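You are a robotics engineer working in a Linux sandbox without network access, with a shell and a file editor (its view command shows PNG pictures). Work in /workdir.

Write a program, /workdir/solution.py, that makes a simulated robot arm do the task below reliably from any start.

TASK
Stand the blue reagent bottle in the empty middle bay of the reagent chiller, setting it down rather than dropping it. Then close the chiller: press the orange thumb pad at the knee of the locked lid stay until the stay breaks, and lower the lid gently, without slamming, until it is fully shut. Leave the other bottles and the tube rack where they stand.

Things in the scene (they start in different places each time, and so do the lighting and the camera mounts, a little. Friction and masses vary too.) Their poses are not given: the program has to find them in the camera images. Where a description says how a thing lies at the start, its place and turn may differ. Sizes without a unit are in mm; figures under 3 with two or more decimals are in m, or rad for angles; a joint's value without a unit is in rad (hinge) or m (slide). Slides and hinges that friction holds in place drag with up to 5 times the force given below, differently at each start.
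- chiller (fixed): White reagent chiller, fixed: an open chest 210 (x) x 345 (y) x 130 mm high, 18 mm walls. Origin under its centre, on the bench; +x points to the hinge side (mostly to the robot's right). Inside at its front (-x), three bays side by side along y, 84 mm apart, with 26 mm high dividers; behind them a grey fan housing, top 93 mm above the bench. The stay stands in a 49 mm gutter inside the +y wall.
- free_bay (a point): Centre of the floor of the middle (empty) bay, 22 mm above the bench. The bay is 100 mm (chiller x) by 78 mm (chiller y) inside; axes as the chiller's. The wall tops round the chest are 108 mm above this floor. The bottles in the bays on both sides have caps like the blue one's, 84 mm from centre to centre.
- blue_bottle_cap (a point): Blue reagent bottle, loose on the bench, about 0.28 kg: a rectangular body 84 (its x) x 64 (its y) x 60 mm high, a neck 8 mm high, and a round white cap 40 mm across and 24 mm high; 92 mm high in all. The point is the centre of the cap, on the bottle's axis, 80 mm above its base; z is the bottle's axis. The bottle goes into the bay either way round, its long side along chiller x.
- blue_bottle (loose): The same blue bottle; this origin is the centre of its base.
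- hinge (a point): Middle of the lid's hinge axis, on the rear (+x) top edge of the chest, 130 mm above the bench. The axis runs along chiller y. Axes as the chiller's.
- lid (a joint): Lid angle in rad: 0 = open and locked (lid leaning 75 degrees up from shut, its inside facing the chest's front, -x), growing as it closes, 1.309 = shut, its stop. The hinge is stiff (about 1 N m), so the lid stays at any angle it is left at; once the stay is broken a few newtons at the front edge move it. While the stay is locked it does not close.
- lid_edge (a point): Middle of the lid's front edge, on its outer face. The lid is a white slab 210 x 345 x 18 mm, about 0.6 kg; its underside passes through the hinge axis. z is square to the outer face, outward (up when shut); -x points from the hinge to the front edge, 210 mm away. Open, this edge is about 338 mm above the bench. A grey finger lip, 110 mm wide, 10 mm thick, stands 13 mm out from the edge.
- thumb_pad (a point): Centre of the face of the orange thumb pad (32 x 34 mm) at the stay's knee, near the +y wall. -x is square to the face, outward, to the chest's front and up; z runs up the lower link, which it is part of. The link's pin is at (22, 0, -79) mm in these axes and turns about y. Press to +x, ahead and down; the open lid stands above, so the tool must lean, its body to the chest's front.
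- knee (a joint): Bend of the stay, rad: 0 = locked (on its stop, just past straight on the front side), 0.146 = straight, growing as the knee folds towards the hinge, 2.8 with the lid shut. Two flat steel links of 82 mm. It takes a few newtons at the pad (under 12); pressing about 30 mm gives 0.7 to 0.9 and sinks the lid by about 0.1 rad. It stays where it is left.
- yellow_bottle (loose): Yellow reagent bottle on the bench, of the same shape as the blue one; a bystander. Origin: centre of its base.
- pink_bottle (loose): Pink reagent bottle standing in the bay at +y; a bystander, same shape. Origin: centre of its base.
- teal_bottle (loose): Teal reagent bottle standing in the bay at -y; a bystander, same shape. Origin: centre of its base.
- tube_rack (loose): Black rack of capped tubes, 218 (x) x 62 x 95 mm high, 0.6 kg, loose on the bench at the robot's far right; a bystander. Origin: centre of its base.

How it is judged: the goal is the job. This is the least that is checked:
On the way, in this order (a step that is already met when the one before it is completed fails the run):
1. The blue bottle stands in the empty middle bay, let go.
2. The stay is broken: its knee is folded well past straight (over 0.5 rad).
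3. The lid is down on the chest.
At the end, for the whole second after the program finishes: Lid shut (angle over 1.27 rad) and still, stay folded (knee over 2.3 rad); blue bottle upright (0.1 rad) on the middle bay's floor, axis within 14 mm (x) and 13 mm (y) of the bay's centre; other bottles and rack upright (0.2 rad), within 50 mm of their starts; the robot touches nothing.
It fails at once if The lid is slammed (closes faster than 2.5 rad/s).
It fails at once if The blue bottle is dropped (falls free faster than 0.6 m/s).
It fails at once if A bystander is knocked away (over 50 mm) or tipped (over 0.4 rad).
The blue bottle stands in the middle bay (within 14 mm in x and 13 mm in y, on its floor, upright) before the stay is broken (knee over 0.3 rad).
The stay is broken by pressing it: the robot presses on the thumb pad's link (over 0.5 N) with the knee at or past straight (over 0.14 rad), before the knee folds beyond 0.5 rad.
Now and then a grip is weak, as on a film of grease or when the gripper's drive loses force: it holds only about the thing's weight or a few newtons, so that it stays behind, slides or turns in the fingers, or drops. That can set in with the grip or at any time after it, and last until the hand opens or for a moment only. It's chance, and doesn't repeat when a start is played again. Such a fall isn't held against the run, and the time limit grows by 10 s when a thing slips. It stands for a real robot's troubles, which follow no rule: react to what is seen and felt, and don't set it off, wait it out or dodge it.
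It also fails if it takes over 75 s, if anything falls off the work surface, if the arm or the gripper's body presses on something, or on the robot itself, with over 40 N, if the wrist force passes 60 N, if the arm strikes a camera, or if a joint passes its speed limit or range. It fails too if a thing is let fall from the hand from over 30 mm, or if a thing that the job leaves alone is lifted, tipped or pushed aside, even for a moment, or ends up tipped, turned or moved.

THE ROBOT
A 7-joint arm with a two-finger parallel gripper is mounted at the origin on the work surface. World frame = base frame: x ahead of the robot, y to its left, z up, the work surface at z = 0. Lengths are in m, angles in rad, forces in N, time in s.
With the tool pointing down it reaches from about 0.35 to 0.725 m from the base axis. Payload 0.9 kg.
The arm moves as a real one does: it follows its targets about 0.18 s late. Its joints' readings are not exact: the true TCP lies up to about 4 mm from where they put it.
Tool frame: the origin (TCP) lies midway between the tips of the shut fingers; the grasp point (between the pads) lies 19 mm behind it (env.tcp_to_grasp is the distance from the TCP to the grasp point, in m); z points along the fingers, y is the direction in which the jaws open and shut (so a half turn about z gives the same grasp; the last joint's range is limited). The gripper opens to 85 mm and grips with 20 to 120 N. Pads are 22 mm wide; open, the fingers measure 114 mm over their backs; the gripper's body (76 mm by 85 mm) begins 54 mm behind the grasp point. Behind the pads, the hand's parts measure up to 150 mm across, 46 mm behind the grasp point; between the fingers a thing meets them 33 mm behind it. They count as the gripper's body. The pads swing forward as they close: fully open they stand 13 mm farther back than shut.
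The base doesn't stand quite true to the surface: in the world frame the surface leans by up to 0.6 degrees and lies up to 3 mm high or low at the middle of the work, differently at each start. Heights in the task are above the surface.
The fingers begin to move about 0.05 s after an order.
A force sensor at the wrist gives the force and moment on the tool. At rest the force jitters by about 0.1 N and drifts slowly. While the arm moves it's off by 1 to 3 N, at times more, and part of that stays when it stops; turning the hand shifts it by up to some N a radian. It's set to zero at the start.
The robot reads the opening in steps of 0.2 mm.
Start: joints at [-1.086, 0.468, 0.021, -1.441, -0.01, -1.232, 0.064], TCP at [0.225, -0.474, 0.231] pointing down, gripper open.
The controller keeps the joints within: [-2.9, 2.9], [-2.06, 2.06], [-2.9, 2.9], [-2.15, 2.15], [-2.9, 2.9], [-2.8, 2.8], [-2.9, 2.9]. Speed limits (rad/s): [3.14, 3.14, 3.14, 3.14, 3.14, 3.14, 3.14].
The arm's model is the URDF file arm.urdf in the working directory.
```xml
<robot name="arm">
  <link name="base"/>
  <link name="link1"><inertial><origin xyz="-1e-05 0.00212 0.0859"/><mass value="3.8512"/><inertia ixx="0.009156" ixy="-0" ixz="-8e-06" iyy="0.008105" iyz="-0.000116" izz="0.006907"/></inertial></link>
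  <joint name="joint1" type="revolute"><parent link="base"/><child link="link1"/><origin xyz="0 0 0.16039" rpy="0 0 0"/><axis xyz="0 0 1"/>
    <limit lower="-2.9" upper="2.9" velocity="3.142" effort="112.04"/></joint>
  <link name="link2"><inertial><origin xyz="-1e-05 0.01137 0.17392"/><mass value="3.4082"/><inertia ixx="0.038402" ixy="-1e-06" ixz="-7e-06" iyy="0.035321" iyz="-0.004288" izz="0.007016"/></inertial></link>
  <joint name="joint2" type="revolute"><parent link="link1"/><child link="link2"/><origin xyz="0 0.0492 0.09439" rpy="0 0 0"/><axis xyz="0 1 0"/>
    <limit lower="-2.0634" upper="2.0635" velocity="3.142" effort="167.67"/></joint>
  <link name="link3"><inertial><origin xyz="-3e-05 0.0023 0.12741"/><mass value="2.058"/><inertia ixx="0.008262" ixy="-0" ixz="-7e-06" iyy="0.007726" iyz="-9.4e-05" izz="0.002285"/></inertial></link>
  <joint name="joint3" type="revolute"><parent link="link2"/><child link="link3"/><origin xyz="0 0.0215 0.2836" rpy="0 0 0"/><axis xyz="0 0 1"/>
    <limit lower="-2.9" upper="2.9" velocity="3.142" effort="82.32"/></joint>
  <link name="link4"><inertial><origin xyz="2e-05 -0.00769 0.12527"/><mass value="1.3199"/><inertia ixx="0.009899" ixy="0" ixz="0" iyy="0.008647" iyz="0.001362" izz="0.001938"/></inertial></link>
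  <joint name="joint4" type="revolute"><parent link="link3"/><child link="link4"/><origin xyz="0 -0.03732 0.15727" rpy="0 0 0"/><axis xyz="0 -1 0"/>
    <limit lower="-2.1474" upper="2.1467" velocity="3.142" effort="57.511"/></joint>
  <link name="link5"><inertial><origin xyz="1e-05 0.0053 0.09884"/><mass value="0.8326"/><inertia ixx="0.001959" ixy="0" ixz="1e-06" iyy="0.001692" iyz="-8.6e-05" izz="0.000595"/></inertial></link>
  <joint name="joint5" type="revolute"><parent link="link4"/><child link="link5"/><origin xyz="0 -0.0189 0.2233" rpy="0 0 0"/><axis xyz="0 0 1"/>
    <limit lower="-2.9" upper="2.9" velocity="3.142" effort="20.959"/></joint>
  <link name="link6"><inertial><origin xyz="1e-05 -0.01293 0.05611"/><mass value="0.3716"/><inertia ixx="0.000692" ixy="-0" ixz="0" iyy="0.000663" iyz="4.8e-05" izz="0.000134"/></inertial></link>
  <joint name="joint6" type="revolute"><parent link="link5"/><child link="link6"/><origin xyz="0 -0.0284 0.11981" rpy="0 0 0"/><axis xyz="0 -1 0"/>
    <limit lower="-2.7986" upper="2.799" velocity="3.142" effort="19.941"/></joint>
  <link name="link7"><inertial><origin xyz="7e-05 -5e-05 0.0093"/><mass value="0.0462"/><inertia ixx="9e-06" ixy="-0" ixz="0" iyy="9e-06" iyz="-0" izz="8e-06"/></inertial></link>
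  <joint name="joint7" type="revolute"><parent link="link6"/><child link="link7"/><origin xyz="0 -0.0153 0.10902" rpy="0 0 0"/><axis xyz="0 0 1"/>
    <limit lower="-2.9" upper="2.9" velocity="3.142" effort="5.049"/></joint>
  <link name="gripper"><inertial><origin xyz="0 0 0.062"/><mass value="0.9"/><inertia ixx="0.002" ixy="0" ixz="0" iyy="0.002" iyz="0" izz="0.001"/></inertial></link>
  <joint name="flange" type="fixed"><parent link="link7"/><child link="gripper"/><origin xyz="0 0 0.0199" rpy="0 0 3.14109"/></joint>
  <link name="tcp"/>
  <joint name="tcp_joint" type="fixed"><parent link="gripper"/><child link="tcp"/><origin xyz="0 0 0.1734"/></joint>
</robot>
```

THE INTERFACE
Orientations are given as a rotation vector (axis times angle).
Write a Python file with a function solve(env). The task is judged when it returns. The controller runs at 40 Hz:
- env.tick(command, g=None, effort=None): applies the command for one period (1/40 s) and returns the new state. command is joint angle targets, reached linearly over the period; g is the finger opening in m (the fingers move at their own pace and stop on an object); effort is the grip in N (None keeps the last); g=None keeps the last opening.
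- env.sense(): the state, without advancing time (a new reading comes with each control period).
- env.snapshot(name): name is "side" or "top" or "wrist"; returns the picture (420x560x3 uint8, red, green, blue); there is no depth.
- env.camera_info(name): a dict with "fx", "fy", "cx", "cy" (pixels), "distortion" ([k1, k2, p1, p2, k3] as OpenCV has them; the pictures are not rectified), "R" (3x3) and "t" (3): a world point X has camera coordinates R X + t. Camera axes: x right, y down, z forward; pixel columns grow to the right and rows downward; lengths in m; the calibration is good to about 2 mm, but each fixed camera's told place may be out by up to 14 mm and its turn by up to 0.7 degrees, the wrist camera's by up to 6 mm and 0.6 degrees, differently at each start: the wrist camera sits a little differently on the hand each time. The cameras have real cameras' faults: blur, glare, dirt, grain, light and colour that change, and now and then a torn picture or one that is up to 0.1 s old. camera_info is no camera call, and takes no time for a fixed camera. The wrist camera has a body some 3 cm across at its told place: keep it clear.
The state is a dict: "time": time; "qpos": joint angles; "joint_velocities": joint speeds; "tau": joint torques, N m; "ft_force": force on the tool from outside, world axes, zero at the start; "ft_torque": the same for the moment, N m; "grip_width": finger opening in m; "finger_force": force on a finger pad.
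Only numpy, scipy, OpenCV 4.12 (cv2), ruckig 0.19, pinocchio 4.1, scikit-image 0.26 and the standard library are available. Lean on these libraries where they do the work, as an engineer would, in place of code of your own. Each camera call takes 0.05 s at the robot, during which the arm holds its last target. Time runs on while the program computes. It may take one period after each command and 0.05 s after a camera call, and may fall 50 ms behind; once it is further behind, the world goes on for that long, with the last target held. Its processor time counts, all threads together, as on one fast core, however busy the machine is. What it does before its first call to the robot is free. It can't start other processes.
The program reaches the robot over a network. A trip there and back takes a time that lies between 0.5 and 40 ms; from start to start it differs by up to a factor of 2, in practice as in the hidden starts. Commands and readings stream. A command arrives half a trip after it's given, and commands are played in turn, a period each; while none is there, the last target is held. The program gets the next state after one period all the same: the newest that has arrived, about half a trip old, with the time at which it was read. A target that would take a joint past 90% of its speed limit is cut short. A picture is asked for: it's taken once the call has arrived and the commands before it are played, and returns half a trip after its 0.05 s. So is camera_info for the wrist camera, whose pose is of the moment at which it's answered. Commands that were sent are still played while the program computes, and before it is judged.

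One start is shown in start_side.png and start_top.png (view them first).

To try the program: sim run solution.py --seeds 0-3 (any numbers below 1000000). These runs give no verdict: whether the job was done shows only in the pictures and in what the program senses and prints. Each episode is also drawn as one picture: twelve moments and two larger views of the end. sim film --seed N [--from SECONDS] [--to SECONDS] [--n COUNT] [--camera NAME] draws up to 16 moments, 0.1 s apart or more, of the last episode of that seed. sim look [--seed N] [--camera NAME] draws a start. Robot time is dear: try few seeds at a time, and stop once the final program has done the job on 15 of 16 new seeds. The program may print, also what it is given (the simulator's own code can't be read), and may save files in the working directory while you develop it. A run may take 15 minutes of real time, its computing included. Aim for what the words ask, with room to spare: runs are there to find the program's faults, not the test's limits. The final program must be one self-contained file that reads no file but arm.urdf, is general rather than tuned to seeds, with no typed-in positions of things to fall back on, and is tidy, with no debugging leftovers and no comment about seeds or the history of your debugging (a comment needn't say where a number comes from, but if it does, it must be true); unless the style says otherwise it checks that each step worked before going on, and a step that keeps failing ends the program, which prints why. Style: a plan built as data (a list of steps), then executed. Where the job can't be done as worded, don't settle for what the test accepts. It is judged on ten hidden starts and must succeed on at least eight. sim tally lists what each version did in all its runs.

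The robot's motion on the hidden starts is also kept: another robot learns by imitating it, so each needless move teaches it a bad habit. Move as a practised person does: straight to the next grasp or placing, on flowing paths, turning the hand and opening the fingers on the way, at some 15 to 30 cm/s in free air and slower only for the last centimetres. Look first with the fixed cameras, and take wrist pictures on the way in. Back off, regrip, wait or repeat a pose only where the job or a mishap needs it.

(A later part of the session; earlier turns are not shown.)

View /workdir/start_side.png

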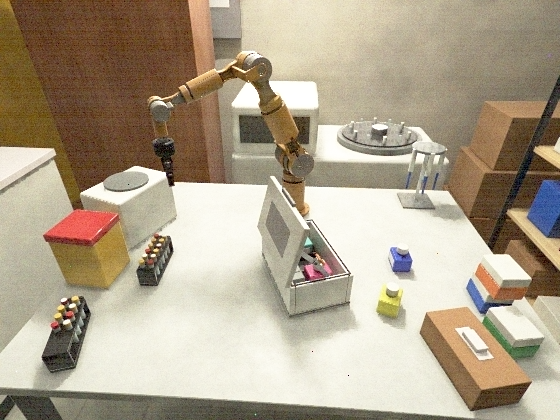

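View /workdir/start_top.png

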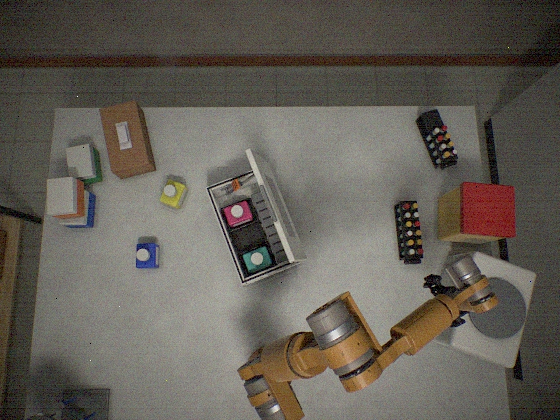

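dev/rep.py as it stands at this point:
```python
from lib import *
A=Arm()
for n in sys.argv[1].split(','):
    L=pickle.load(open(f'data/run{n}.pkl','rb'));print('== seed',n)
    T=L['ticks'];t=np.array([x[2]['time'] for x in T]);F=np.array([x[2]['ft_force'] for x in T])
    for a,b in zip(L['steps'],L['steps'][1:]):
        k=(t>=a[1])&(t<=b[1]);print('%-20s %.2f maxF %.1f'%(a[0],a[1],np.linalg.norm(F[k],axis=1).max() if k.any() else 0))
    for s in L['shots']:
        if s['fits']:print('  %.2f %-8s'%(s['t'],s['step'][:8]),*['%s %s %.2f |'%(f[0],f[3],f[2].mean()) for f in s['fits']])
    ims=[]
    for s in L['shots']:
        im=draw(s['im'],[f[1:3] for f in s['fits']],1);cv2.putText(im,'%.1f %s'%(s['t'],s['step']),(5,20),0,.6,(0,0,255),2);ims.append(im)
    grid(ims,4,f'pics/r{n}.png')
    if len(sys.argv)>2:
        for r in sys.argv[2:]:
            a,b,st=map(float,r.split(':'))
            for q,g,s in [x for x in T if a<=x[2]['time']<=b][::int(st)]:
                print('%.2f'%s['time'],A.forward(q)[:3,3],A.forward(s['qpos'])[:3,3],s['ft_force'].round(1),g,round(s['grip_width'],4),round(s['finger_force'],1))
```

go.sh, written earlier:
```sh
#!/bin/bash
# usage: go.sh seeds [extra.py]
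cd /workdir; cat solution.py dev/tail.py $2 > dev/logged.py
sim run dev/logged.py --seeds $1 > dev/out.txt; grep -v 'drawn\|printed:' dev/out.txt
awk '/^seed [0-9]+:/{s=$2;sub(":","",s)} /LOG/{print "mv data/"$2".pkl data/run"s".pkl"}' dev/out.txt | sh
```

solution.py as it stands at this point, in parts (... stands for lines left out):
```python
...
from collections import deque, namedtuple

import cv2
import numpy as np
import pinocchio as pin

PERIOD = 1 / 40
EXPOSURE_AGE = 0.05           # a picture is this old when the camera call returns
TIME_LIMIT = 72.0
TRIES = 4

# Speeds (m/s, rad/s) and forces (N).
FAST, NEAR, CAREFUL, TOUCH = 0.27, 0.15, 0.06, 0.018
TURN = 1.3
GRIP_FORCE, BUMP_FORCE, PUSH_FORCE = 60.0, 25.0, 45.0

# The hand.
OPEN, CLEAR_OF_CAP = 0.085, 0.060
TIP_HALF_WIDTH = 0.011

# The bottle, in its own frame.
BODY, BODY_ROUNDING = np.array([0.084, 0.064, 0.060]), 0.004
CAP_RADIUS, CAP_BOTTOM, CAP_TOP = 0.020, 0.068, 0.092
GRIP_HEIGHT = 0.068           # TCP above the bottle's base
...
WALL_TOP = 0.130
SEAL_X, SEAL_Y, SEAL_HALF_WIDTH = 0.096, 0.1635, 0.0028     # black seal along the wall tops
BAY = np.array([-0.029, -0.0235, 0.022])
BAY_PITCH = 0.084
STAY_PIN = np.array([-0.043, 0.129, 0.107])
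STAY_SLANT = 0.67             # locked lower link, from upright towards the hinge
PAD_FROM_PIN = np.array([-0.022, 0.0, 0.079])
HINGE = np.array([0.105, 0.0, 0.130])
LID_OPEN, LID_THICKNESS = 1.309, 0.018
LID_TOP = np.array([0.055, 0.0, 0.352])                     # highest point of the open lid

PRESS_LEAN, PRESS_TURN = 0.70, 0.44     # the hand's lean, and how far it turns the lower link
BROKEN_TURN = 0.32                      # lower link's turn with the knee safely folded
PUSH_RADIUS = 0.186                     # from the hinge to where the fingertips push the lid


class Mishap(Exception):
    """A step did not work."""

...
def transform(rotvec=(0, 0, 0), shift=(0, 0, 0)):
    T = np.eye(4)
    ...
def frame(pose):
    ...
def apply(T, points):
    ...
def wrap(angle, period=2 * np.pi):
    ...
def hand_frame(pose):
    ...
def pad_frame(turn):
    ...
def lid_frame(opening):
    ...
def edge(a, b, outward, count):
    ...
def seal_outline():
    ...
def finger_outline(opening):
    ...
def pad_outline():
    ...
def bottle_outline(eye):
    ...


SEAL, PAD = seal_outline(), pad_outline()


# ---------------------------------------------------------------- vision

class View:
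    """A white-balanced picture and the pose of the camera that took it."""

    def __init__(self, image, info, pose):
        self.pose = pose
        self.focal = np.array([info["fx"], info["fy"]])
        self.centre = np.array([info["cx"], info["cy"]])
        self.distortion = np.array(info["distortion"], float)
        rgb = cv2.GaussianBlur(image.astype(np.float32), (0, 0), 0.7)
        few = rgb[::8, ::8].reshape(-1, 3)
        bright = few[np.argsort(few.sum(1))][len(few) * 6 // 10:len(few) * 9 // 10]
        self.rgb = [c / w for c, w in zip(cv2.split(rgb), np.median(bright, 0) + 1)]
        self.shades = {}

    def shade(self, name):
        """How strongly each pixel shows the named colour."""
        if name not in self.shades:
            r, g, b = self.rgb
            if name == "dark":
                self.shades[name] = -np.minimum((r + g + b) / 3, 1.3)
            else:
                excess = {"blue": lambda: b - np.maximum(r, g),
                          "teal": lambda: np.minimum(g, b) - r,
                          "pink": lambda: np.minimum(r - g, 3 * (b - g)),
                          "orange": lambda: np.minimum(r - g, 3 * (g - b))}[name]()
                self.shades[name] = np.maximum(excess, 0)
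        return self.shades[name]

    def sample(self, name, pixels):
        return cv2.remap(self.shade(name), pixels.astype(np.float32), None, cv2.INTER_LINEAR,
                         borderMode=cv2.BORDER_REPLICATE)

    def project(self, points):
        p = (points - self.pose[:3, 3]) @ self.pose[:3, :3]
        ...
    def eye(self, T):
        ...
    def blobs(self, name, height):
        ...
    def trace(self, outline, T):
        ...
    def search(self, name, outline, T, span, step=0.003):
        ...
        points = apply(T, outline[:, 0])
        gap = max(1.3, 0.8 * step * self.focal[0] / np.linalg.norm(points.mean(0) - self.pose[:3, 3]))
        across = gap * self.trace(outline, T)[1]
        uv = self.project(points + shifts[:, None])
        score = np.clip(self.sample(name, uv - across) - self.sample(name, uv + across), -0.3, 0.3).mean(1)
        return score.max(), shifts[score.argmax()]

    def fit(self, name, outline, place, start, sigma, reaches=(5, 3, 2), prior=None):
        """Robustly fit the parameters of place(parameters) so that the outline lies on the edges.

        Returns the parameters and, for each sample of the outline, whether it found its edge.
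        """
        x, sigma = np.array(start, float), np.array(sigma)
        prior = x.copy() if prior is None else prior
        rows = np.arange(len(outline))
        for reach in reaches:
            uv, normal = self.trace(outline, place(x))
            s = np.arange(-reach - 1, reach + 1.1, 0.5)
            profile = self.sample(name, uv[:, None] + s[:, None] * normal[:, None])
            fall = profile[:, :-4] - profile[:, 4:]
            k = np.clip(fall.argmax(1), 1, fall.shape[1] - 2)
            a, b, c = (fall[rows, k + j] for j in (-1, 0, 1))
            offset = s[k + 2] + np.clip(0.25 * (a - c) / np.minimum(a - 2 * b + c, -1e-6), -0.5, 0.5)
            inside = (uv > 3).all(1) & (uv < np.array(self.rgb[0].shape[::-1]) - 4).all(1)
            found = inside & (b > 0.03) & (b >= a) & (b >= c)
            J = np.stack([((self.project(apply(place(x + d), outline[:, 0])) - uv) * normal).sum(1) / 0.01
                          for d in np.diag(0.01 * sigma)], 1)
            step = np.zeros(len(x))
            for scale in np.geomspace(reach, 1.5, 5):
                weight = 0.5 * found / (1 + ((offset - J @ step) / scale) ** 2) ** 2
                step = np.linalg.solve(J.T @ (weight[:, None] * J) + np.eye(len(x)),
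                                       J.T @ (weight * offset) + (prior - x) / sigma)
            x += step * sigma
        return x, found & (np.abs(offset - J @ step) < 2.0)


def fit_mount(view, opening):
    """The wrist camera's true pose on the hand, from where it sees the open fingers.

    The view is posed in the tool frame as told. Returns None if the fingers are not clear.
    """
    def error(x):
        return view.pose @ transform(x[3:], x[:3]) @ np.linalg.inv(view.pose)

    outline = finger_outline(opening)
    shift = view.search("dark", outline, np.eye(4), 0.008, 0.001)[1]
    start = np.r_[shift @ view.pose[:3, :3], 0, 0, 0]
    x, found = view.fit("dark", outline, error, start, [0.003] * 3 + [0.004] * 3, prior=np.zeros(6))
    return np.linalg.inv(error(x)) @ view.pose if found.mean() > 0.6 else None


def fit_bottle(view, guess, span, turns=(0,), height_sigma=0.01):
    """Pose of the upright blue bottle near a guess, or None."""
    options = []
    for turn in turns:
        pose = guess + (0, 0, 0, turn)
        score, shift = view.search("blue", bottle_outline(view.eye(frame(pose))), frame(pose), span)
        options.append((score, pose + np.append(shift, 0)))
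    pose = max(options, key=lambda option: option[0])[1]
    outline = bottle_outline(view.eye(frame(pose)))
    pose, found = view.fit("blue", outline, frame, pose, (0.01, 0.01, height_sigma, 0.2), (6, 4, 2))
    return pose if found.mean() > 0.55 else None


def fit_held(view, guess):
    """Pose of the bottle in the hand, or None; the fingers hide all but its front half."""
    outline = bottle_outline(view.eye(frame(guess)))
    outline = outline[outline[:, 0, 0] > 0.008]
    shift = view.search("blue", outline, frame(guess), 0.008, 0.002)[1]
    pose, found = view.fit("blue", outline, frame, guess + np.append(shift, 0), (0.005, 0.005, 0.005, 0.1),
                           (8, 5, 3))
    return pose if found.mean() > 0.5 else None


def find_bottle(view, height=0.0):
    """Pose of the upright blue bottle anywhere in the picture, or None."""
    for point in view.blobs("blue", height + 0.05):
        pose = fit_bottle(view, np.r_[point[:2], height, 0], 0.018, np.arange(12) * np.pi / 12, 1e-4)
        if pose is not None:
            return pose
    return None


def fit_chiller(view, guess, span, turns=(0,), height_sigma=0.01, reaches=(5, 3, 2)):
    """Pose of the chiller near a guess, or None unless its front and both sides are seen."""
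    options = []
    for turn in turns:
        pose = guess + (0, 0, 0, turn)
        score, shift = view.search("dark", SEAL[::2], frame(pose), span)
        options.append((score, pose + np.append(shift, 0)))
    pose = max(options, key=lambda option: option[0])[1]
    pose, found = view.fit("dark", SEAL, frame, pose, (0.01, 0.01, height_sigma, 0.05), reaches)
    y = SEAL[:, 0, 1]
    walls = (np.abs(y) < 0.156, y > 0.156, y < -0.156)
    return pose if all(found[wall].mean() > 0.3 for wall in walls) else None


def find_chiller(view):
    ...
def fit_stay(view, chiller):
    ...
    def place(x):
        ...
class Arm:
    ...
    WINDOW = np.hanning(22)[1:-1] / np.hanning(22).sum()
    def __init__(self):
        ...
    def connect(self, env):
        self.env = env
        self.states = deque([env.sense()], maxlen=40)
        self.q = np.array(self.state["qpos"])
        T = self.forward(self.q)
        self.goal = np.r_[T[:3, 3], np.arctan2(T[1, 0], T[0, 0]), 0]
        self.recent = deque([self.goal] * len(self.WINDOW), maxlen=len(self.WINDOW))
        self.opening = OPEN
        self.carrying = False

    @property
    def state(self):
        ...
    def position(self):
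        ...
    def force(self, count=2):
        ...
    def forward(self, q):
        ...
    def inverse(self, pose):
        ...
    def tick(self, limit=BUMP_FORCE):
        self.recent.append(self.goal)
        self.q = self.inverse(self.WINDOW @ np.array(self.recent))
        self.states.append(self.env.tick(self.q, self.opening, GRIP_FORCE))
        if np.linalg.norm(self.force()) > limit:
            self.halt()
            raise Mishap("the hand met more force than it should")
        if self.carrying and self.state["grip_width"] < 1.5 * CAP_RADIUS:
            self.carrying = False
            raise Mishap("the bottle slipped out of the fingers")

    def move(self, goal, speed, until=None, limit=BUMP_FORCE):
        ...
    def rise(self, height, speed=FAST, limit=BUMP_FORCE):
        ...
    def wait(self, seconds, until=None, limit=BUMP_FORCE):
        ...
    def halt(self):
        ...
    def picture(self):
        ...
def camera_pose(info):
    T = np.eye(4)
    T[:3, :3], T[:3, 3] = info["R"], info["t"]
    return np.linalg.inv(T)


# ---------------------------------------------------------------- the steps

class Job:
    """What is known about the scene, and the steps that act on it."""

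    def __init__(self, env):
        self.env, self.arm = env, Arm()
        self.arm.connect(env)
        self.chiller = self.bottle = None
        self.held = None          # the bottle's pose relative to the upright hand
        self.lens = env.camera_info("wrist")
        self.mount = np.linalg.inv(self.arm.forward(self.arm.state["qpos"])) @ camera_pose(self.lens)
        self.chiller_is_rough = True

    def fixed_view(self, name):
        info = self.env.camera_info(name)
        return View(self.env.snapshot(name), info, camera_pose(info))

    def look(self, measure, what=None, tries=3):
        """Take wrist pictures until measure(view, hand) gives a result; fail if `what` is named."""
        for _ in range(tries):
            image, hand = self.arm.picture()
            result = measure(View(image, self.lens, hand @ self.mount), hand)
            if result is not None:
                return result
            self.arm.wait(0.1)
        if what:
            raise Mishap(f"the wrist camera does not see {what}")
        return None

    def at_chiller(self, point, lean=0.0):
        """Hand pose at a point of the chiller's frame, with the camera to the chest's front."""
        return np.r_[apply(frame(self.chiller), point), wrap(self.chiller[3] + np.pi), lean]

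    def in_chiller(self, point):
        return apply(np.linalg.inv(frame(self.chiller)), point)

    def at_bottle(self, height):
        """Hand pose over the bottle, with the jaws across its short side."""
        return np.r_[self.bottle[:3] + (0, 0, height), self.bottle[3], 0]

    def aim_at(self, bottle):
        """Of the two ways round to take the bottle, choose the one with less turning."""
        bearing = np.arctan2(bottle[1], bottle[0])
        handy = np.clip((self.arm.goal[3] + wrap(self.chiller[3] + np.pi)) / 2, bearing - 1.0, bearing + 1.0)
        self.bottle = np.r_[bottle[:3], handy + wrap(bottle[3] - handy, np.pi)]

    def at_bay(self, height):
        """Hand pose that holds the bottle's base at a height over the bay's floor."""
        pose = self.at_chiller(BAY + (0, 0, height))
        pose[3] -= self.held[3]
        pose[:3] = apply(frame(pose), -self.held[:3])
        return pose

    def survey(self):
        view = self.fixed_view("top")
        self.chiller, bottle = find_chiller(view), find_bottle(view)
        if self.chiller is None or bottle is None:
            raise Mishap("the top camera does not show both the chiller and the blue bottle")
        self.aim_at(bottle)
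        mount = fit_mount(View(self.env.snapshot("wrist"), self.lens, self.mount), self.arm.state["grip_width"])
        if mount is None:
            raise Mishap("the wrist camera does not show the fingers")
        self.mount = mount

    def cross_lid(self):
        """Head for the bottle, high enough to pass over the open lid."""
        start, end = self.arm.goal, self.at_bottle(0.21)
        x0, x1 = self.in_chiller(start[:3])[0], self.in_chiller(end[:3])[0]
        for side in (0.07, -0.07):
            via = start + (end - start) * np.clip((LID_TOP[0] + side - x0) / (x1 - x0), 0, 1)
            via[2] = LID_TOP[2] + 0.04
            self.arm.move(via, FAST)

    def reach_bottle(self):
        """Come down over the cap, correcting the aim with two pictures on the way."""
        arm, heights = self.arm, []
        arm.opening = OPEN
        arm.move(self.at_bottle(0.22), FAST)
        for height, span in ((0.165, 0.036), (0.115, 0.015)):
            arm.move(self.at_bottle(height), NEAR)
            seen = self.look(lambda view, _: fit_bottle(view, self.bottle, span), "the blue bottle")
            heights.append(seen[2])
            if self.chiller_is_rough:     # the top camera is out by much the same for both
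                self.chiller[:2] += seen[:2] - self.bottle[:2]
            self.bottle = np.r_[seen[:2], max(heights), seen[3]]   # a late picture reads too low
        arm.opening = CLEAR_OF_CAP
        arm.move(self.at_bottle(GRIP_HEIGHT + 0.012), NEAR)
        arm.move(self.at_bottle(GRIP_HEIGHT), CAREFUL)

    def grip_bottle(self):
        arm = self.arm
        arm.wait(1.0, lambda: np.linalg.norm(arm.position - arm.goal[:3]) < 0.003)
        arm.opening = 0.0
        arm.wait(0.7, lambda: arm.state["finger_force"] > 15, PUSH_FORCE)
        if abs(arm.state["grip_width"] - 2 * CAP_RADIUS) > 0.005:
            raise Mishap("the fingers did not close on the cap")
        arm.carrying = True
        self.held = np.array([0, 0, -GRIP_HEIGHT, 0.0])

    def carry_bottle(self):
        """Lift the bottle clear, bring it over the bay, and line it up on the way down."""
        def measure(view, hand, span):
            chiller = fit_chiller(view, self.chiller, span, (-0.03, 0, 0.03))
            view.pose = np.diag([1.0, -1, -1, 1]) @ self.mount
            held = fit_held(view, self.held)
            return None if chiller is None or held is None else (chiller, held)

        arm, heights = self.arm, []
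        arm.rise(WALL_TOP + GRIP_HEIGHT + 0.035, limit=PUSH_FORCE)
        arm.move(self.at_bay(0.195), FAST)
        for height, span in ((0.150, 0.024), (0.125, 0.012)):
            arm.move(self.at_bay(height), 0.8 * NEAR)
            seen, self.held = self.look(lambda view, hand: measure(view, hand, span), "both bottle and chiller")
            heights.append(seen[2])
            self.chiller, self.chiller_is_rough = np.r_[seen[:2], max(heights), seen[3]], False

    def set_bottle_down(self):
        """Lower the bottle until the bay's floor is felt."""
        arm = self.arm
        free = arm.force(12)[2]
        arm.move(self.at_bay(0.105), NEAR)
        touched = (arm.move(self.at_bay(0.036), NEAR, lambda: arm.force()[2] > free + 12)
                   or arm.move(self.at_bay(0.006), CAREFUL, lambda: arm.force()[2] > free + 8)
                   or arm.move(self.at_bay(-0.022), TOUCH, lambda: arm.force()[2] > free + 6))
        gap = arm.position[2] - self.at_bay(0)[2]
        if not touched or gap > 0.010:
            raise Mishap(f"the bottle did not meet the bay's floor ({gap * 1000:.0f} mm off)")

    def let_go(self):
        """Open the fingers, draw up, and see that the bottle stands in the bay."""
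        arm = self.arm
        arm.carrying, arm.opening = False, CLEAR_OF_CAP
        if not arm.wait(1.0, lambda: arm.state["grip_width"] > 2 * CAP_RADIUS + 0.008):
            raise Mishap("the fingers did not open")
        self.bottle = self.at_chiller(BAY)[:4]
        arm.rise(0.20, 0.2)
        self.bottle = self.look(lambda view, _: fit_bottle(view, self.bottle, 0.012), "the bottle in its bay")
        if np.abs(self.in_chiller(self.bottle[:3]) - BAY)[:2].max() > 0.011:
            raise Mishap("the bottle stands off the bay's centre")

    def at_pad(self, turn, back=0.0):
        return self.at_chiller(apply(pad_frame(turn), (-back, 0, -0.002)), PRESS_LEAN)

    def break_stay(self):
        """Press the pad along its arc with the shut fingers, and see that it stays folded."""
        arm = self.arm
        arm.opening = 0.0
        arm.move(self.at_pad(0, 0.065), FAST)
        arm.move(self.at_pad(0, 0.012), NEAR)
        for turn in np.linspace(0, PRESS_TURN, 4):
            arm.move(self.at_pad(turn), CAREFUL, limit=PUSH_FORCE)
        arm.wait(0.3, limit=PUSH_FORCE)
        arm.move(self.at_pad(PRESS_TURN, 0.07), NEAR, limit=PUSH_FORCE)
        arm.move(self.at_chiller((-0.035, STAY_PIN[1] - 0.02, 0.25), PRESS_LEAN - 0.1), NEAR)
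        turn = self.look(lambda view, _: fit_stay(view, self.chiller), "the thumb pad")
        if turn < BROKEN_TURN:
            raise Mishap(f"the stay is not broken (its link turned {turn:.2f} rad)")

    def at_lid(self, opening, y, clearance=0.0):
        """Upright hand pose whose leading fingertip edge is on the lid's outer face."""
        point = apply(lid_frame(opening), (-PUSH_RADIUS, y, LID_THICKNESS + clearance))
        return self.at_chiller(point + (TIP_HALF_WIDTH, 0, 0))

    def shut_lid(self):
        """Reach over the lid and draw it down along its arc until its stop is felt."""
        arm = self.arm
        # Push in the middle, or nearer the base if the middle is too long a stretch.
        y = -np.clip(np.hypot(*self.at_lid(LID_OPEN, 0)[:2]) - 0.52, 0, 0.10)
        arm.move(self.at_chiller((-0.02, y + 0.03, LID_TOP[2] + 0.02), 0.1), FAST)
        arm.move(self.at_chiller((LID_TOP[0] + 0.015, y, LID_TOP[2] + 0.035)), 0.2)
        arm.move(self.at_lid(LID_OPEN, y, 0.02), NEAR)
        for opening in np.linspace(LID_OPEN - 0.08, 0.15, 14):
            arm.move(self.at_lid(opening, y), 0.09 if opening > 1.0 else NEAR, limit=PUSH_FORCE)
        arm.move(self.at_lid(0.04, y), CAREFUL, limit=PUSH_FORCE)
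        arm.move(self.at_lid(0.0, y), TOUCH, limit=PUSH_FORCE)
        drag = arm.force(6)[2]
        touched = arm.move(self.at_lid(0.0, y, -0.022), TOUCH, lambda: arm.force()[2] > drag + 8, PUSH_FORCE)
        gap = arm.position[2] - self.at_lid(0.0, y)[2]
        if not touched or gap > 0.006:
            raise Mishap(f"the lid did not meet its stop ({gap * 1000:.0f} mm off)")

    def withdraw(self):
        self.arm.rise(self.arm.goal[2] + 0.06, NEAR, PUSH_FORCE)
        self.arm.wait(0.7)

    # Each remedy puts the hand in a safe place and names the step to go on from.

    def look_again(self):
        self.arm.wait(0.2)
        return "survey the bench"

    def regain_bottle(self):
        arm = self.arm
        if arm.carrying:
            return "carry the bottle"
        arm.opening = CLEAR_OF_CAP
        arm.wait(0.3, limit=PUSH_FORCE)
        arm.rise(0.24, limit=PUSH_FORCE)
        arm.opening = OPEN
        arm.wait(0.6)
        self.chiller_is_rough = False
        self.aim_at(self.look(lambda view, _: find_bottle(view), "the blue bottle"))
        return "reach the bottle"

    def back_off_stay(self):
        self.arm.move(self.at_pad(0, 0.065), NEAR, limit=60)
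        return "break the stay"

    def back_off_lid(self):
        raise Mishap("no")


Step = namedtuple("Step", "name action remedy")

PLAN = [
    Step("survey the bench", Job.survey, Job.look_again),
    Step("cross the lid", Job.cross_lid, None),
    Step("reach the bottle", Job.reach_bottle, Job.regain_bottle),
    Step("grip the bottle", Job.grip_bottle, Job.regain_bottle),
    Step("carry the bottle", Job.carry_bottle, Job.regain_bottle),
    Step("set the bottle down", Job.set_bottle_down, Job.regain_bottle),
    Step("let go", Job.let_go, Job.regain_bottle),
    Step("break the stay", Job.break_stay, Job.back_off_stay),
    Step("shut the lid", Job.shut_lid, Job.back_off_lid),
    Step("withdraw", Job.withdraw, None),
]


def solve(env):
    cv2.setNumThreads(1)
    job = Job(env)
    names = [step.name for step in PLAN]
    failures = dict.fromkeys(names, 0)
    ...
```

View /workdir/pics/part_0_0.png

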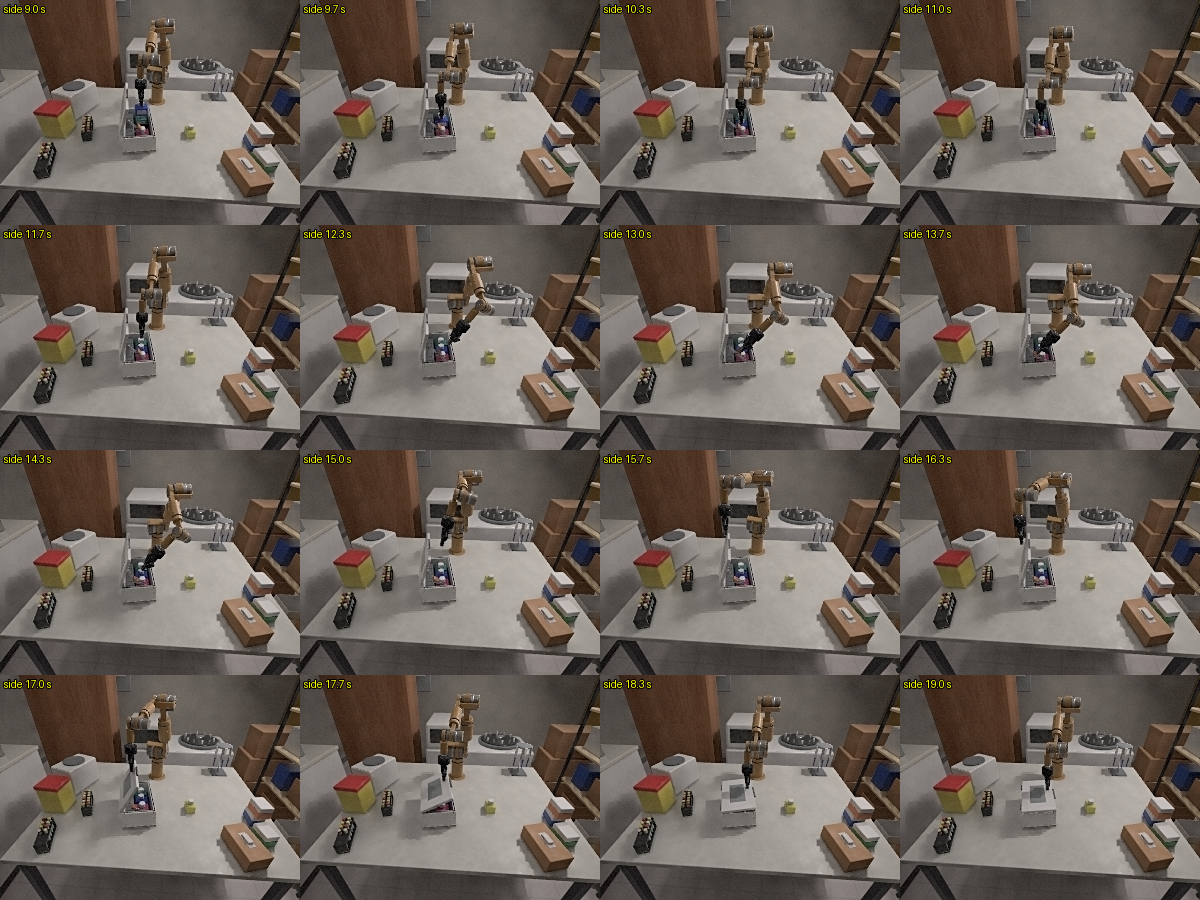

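```bash
cd /workdir; python - <<'E'
s=open('solution.py').read()
def rep(a,b):
    global s
    assert s.count(a)==1,(a,s.count(a));s=s.replace(a,b)
def between(a,b,new):
    global s
    i=s.index(a);j=s.index(b,i);s=s[:i]+new+s[j:]
rep("TIME_LIMIT = 72.0\n","")
between('    def shade(self','    def sample','''    def shade(self, name):
        """How strongly each pixel shows the named colour."""
        if name not in self.shades:
            self.shades[name] = SHADES[name](*self.rgb)
        return self.shades[name]

''')
rep('''class View:
''','''def colour(excess, r, g, b):
    return np.maximum(excess, 0) / (np.maximum(np.maximum(r, g), b) + 0.3)


SHADES = {
    "dark": lambda r, g, b: -np.minimum((r + g + b) / 3, 1.3),
    "blue": lambda r, g, b: colour(b - np.maximum(r, g), r, g, b),
    "blue on black": lambda r, g, b: np.maximum(b - np.maximum(r, g), 0),
    "teal": lambda r, g, b: colour(np.minimum(g, b) - r, r, g, b),
    "pink": lambda r, g, b: colour(np.minimum(r - g, 3 * (b - g)), r, g, b),
    "orange": lambda r, g, b: colour(np.minimum(r - g, 3 * (g - b)), r, g, b),
}


class View:
''')
rep("J @ step) < 2.0)","J @ step) < 2.5)")
rep("Returns None if the fingers are not clear.","That pose stands if the fingers are not clear.")
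rep("if found.mean() > 0.6 else None","if found.mean() > 0.45 else view.pose")
between("        mount = fit_mount(","    def cross_lid",'''        fingers = View(self.env.snapshot("wrist"), self.lens, self.mount)
        self.mount = fit_mount(fingers, self.arm.state["grip_width"])

''')
between("def fit_held","def find_bottle",'''def fit_held(view, guess):
    """Pose of the bottle in the hand, or None. It may have slid down or turned in the fingers."""
    def front_half(pose):
        outline = bottle_outline(view.eye(frame(pose)))
        return outline[apply(frame(pose), outline[:, 0])[:, 0] > 0.008]

    for slides, turns in (((0, 0.009), (-0.1, 0, 0.1)), ((0, 0.009, 0.018), np.linspace(-0.9, 0.9, 13))):
        poses = [guess + (0, 0, -slide, turn) for slide in slides for turn in turns]
        pose = view.best_of("blue on black", front_half, poses, 0.006, 0.002)
        pose, found = view.fit("blue on black", front_half(pose), frame, pose, (0.005, 0.005, 0.005, 0.1),
                               (8, 5, 3))
        if found.mean() > 0.55:
            return pose
    return None


''')
rep('''    def fit(self, name''','''    def best_of(self, name, outline_at, poses, span, step=0.003):
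        """The best-matching of several poses, each free to slide by up to `span`."""
        results = [self.search(name, outline_at(pose), frame(pose), span, step) for pose in poses]
        best = np.argmax([score for score, _ in results])
        return poses[best] + np.append(results[best][1], 0)

    def fit(self, name''')
between("def fit_bottle","def fit_held",'''def fit_bottle(view, guess, span, turns=(0,), height_sigma=0.01):
    """Pose of the upright blue bottle near a guess, or None."""
    def outline_at(pose):
        return bottle_outline(view.eye(frame(pose)))

    pose = view.best_of("blue", outline_at, [guess + (0, 0, 0, turn) for turn in turns], span)
    pose, found = view.fit("blue", outline_at(pose), frame, pose, (0.01, 0.01, height_sigma, 0.2), (6, 4, 3))
    return pose if found.mean() > 0.55 else None


''')
between('''    options = []
    for turn in turns:''','''    pose, found = view.fit("dark", SEAL''','''    pose = view.best_of("dark", lambda _: SEAL[::2], [guess + (0, 0, 0, turn) for turn in turns], span)
''')
rep('''            self.carrying = False
            raise Mishap("the bottle slipped''','''            self.carrying = False
            if self.goal[2] < self.position[2]:
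                self.halt()
            raise Mishap("the bottle slipped''')
rep("self.at_bay(0.195), FAST","self.at_bay(0.22), FAST")
rep("((0.150, 0.024), (0.125, 0.012))","((0.170, 0.024), (0.125, 0.015))")
rep("PRESS_LEAN, PRESS_TURN = 0.70, 0.44 ","PRESS_LEAN, PRESS_TURN = 0.70, 0.35 ")
rep("BROKEN_TURN = 0.32 ","BROKEN_TURN = 0.27 ")
between('''        for turn in np.linspace(0, PRESS_TURN''','''        arm.move(self.at_pad(PRESS_TURN, 0.07)''','''        for turn in np.arange(0, PRESS_TURN + 0.45, 0.1):
            if arm.move(self.at_pad(turn), CAREFUL if turn < PRESS_TURN else CAREFUL / 2, pressed, PUSH_FORCE):
                break
''')
rep('''        arm = self.arm
        arm.opening = 0.0
        arm.move(self.at_pad(0, 0.065)''','''        def pressed():
            past = apply(np.linalg.inv(pad_frame(PRESS_TURN)), self.in_chiller(arm.position))[0] > 0
            return past or np.linalg.norm(arm.force()) > PUSH_FORCE - 8

        arm = self.arm
        arm.opening = 0.0
        arm.move(self.at_pad(0, 0.065)''')
rep("PUSH_FORCE = 60.0, 25.0, 45.0","PUSH_FORCE = 60.0, 25.0, 50.0")
between("    def shut_lid","        arm.move(self.at_lid(0.04",'''    def reach_over_lid(self):
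        arm = self.arm
        # Push in the middle, or nearer the base if the middle is too long a stretch.
        self.push_y = y = -np.clip(np.hypot(*self.at_lid(LID_OPEN)[:2]) - 0.52, 0, 0.10)
        arm.move(self.at_chiller((-0.02, y + 0.03, LID_TOP[2] + 0.02), 0.1), FAST)
        arm.move(self.at_chiller((LID_TOP[0] + 0.015, y, LID_TOP[2] + 0.035)), 0.2)
        arm.move(self.at_lid(LID_OPEN, 0.02), NEAR)

    def shut_lid(self):
        """Draw the lid down along its arc until its stop is felt."""
        arm = self.arm
        for opening in np.arange(0.15, self.lid_opening - 0.04, 0.08)[::-1]:
            arm.move(self.at_lid(opening), 0.09 if opening > self.lid_opening - 0.3 else NEAR, limit=PUSH_FORCE)
''')
s=s.replace("self.at_lid(0.04, y)","self.at_lid(0.04)").replace("self.at_lid(0.0, y, ","self.at_lid(0.0, ").replace("self.at_lid(0.0, y)","self.at_lid(0.0)")
rep("def at_lid(self, opening, y, clearance","def at_lid(self, opening, clearance")
rep("(-PUSH_RADIUS, y, LID","(-PUSH_RADIUS, self.push_y, LID")
rep("        self.chiller_is_rough = True\n","        self.chiller_is_rough = True\n        self.lid_opening, self.push_y = LID_OPEN, 0.0\n")
rep('''    Step("shut the lid"''','''    Step("reach over the lid", Job.reach_over_lid, None),
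    Step("shut the lid"''')
between("    def regain_bottle","Step = named",'''    def regain_bottle(self):
        """Go on with the bottle if it is still in the hand; otherwise find where it went."""
        arm = self.arm
        if arm.carrying:
            return "carry the bottle"
        arm.opening = CLEAR_OF_CAP
        arm.wait(0.2, limit=PUSH_FORCE)
        arm.rise(0.24, limit=PUSH_FORCE)
        arm.wait(0.5)
        in_bay = self.at_chiller(BAY)[:4]
        bottle = self.look(lambda view, _: fit_bottle(view, in_bay, 0.021), tries=1)
        if bottle is not None and self.in_bay(bottle):
            return "break the stay"
        if bottle is None:
            bottle = self.look(lambda view, _: find_bottle(view), tries=2)
        for camera in ("top", "side"):
            if bottle is None:
                bottle = find_bottle(self.fixed_view(camera))
        if bottle is None:
            raise Mishap("the blue bottle is not seen standing anywhere")
        self.chiller_is_rough = False
        self.aim_at(bottle)
        return "reach the bottle"

    def back_off_stay(self):
        self.arm.wait(0.1, limit=np.inf)
        return "break the stay"

    def back_off_lid(self):
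        x, _, z = self.in_chiller(self.arm.position) - HINGE - (TIP_HALF_WIDTH, 0, 0)
        self.lid_opening = max(np.arctan2(z, -x) - LID_THICKNESS / PUSH_RADIUS, 0.0)
        self.arm.move(self.at_lid(self.lid_opening, 0.02), CAREFUL, limit=np.inf)
        self.arm.wait(0.4, limit=np.inf)
        return "shut the lid"


''')
rep('''        if np.abs(self.in_chiller(self.bottle[:3]) - BAY)[:2].max() > 0.011:''','''        if not self.in_bay(self.bottle):''')
rep('''    def at_bottle(self''','''    def in_bay(self, bottle):
        return (np.abs(self.in_chiller(bottle[:3]) - BAY) < (0.012, 0.011, 0.025)).all()

    def at_bottle(self''')
open('solution.py','w').write(s)
E
dev/go.sh 1-6; python dev/rep.py 1,2,3,4,5,6
```

```text
seed 1: ran (21.69 s)
  peaks (forces smoothed over 0.04 s; joint_speed as a share of its limit): {'wrist_N': 24.52, 'joint_speed': 0.54}
    Done in 20.2 s: the bottle is in its bay and the lid is shut.
    LOG r215157_12015
seed 2: ran (22.37 s)
  peaks (forces smoothed over 0.04 s; joint_speed as a share of its limit): {'wrist_N': 21.71, 'joint_speed': 0.34}
    Done in 20.9 s: the bottle is in its bay and the lid is shut.
    LOG r215158_12017
seed 3: ran (21.2 s)
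  peaks (forces smoothed over 0.04 s; joint_speed as a share of its limit): {'wrist_N': 21.52, 'joint_speed': 0.49}
    Done in 19.7 s: the bottle is in its bay and the lid is shut.
    LOG r215157_12021
seed 4: ran (21.92 s)
  peaks (forces smoothed over 0.04 s; joint_speed as a share of its limit): {'wrist_N': 24.65, 'joint_speed': 0.36}
    Done in 20.4 s: the bottle is in its bay and the lid is shut.
    LOG r215157_12018
seed 5: ran (21.95 s)
  peaks (forces smoothed over 0.04 s; joint_speed as a share of its limit): {'wrist_N': 23.28, 'joint_speed': 0.46}
    Done in 20.4 s: the bottle is in its bay and the lid is shut.
    LOG r215170_14438
seed 6: ran (22.12 s)
  peaks (forces smoothed over 0.04 s; joint_speed as a share of its limit): {'wrist_N': 21.55, 'joint_speed': 0.5}
    Done in 20.6 s: the bottle is in its bay and the lid is shut.
    LOG r215170_14460
6 run
== seed 1
survey the bench     0.00 maxF 0.0
cross the lid        0.00 maxF 5.1
reach the bottle     2.07 maxF 5.8
grip the bottle      5.03 maxF 12.7
carry the bottle     5.73 maxF 16.4
set the bottle down  8.47 maxF 7.1
let go               10.39 maxF 9.8
break the stay       11.16 maxF 27.0
reach over the lid   14.18 maxF 8.7
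shut the lid         15.93 maxF 21.6
withdraw             19.07 maxF 25.0
  0.07 survey t dark [ 0.569   0.0268 -0.     -1.0197] 0.99 | blue [ 0.5456  0.3433 -0.      0.5965] 0.89 |
  0.14 survey t dark [-0.0047  0.0024  0.0006 -0.0009 -0.0017 -0.002 ] 1.00 |
  4.14 reach th blue [ 0.5537  0.3197 -0.005   0.6062] 1.00 |
  4.61 reach th blue [ 0.5544  0.3201 -0.0038  0.6037] 0.90 |
  8.03 carry th dark [ 0.5665  0.0282 -0.0004 -1.0097] 0.93 | blue on black [ 0.0007  0.0002 -0.0671  0.0092] 0.96 |
  8.47 carry th dark [ 0.5662  0.0284 -0.0005 -1.0094] 0.94 | blue on black [ 0.0006  0.0003 -0.0674  0.0091] 0.86 |
  11.16 let go   blue [0.5322 0.0393 0.0197 2.0816] 0.71 |
  14.18 break th orange [0.3621 0.0006] 0.94 |
== seed 2
survey the bench     0.00 maxF 0.0
cross the lid        0.00 maxF 3.3
reach the bottle     1.73 maxF 5.0
grip the bottle      5.18 maxF 7.1
carry the bottle     5.88 maxF 18.2
set the bottle down  9.22 maxF 12.1
let go               11.07 maxF 15.7
break the stay       11.99 maxF 22.8
reach over the lid   14.98 maxF 4.6
shut the lid         16.63 maxF 19.9
withdraw             19.78 maxF 20.0
  0.07 survey t dark [ 0.5265 -0.1005  0.     -1.3654] 1.00 | blue [0.5527 0.4134 0.     1.3754] 1.00 |
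  0.13 survey t dark [-0.      0.004   0.003  -0.001   0.0008  0.0033] 1.00 |
  4.35 reach th blue [0.5358 0.4041 0.0023 1.4242] 1.00 |
  4.76 reach th blue [0.5356 0.4024 0.0003 1.4264] 1.00 |
  8.78 carry th dark [ 0.5254 -0.093  -0.0008 -1.3549] 0.94 | blue on black [ 0.002  -0.0003 -0.0688 -0.0028] 0.84 |
  9.22 carry th dark [ 0.5253 -0.092  -0.0013 -1.3549] 0.91 | blue on black [ 0.0018 -0.0003 -0.0682 -0.0085] 0.96 |
  11.83 let go   blue [ 0.4963 -0.0703  0.0211  1.7535] 0.52 |
  11.99 let go   blue [ 0.496  -0.0702  0.0197  1.7568] 0.67 |
  14.98 break th orange [ 0.3231 -0.0006] 0.88 |
== seed 3
survey the bench     0.00 maxF 0.0
cross the lid        0.00 maxF 4.2
reach the bottle     1.83 maxF 4.9
grip the bottle      4.68 maxF 12.9
carry the bottle     5.38 maxF 21.7
set the bottle down  8.01 maxF 13.7
let go               9.96 maxF 15.9
break the stay       10.75 maxF 18.6
reach over the lid   13.72 maxF 4.6
shut the lid         15.42 maxF 20.1
withdraw             18.62 maxF 20.1
  0.07 survey t dark [ 0.5502 -0.0209  0.     -1.167 ] 1.00 | blue [ 0.4974  0.2694 -0.      0.8385] 0.93 |
  0.13 survey t dark [-0.0006  0.0003 -0.0017 -0.0005 -0.0011 -0.0022] 1.00 |
  3.84 reach th blue [ 0.493   0.2762 -0.0028  0.8487] 1.00 |
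  4.26 reach th blue [ 0.4934  0.2763 -0.0049  0.8468] 1.00 |
  7.58 carry th dark [ 0.5483 -0.0205 -0.0018 -1.1564] 0.94 | blue on black [ 0.0011 -0.0001 -0.0697 -0.0063] 0.86 |
  8.01 carry th dark [ 0.5479 -0.0197 -0.0017 -1.1598] 0.92 | blue on black [ 0.0012  0.     -0.0694 -0.0124] 0.90 |
  10.75 let go   blue [ 0.5153 -0.0011  0.0236  1.9968] 0.84 |
  13.72 break th orange [ 0.3115 -0.0002] 0.94 |
== seed 4
survey the bench     0.00 maxF 0.0
cross the lid        0.00 maxF 3.4
reach the bottle     1.46 maxF 5.6
grip the bottle      4.79 maxF 15.4
carry the bottle     5.49 maxF 24.6
set the bottle down  8.83 maxF 5.7
let go               10.76 maxF 9.9
break the stay       11.53 maxF 15.6
reach over the lid   14.47 maxF 6.5
shut the lid         16.24 maxF 19.2
withdraw             19.34 maxF 20.3
  0.07 survey t dark [ 0.5531 -0.1603 -0.     -1.3772] 0.99 | blue [ 0.3755  0.326  -0.      0.8577] 0.90 |
  0.13 survey t dark [-0.0008 -0.0023  0.0048  0.0005 -0.001  -0.0049] 1.00 |
  3.95 reach th blue [ 0.3784  0.3215 -0.0032  0.8822] 1.00 |
  4.37 reach th blue [ 0.3791  0.3206 -0.0027  0.8794] 1.00 |
  8.40 carry th dark [ 0.5562 -0.1568  0.0025 -1.3567] 0.93 | blue on black [ 0.0015  0.0003 -0.0651  0.0068] 0.86 |
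  8.83 carry th dark [ 0.5562 -0.1566  0.0025 -1.3574] 0.92 | blue on black [ 0.0015  0.0002 -0.0652  0.0068] 0.80 |
  11.53 let go   blue [ 0.5261 -0.1332  0.0289  1.7769] 0.76 |
  14.47 break th orange [ 0.3114 -0.0005] 0.84 |
== seed 5
survey the bench     0.00 maxF 0.0
cross the lid        0.00 maxF 4.6
reach the bottle     1.73 maxF 5.0
grip the bottle      4.93 maxF 17.5
carry the bottle     5.63 maxF 24.3
set the bottle down  8.72 maxF 6.5
let go               10.67 maxF 15.5
break the stay       11.46 maxF 22.0
reach over the lid   14.45 maxF 4.7
shut the lid         16.18 maxF 20.9
withdraw             19.35 maxF 20.9
  0.07 survey t dark [ 0.5517 -0.0727 -0.     -1.2966] 1.00 | blue [ 0.4725  0.3526 -0.      0.4761] 0.92 |
  0.13 survey t dark [ 0.0006 -0.0047  0.0021  0.0011  0.0004  0.0017] 1.00 |
  4.09 reach th blue [ 0.4678  0.3491 -0.0004  0.4521] 1.00 |
  4.51 reach th blue [ 0.4678  0.3505 -0.0016  0.4543] 0.96 |
  8.25 carry th dark [ 0.5551 -0.0701 -0.0008 -1.2796] 0.94 | blue on black [ 0.001   0.0002 -0.0671 -0.0032] 1.00 |
  8.72 carry th dark [ 0.5545 -0.07   -0.0009 -1.2793] 0.92 | blue on black [ 0.0008  0.0003 -0.0675 -0.0047] 0.98 |
  11.46 let go   blue [ 0.5234 -0.0493  0.023   1.8716] 0.83 |
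  14.45 break th orange [ 0.4743 -0.0008] 0.62 |
== seed 6
survey the bench     0.00 maxF 0.0
cross the lid        0.00 maxF 4.0
reach the bottle     2.03 maxF 3.6
grip the bottle      4.86 maxF 12.1
carry the bottle     5.53 maxF 16.6
set the bottle down  9.17 maxF 8.2
let go               11.04 maxF 14.4
break the stay       11.81 maxF 17.6
reach over the lid   14.75 maxF 7.0
shut the lid         16.35 maxF 19.9
withdraw             19.52 maxF 22.9
  0.07 survey t dark [ 0.5232 -0.0176  0.     -1.2457] 1.00 | blue [0.5527 0.3067 0.     2.288 ] 0.85 |
  0.13 survey t dark [ 0.0009  0.0013 -0.0031 -0.0008 -0.0006 -0.0038] 1.00 |
  4.03 reach th blue [ 0.5553  0.3086 -0.0008 -0.8599] 0.93 |
  4.43 reach th blue [ 0.5556  0.3087  0.0005 -0.8595] 0.94 |
  8.75 carry th dark [ 0.5178 -0.0181  0.0027 -1.2421] 0.93 | blue on black [ 0.001  -0.0003 -0.0679  0.0113] 0.61 |
  9.17 carry th dark [ 0.5178 -0.0178  0.0025 -1.2417] 0.92 | blue on black [ 0.0008 -0.0003 -0.0676  0.0099] 0.76 |
  11.81 let go   blue [0.4874 0.0017 0.0229 1.8809] 0.76 |
  14.75 break th orange [0.3364 0.0002] 0.97 |
```

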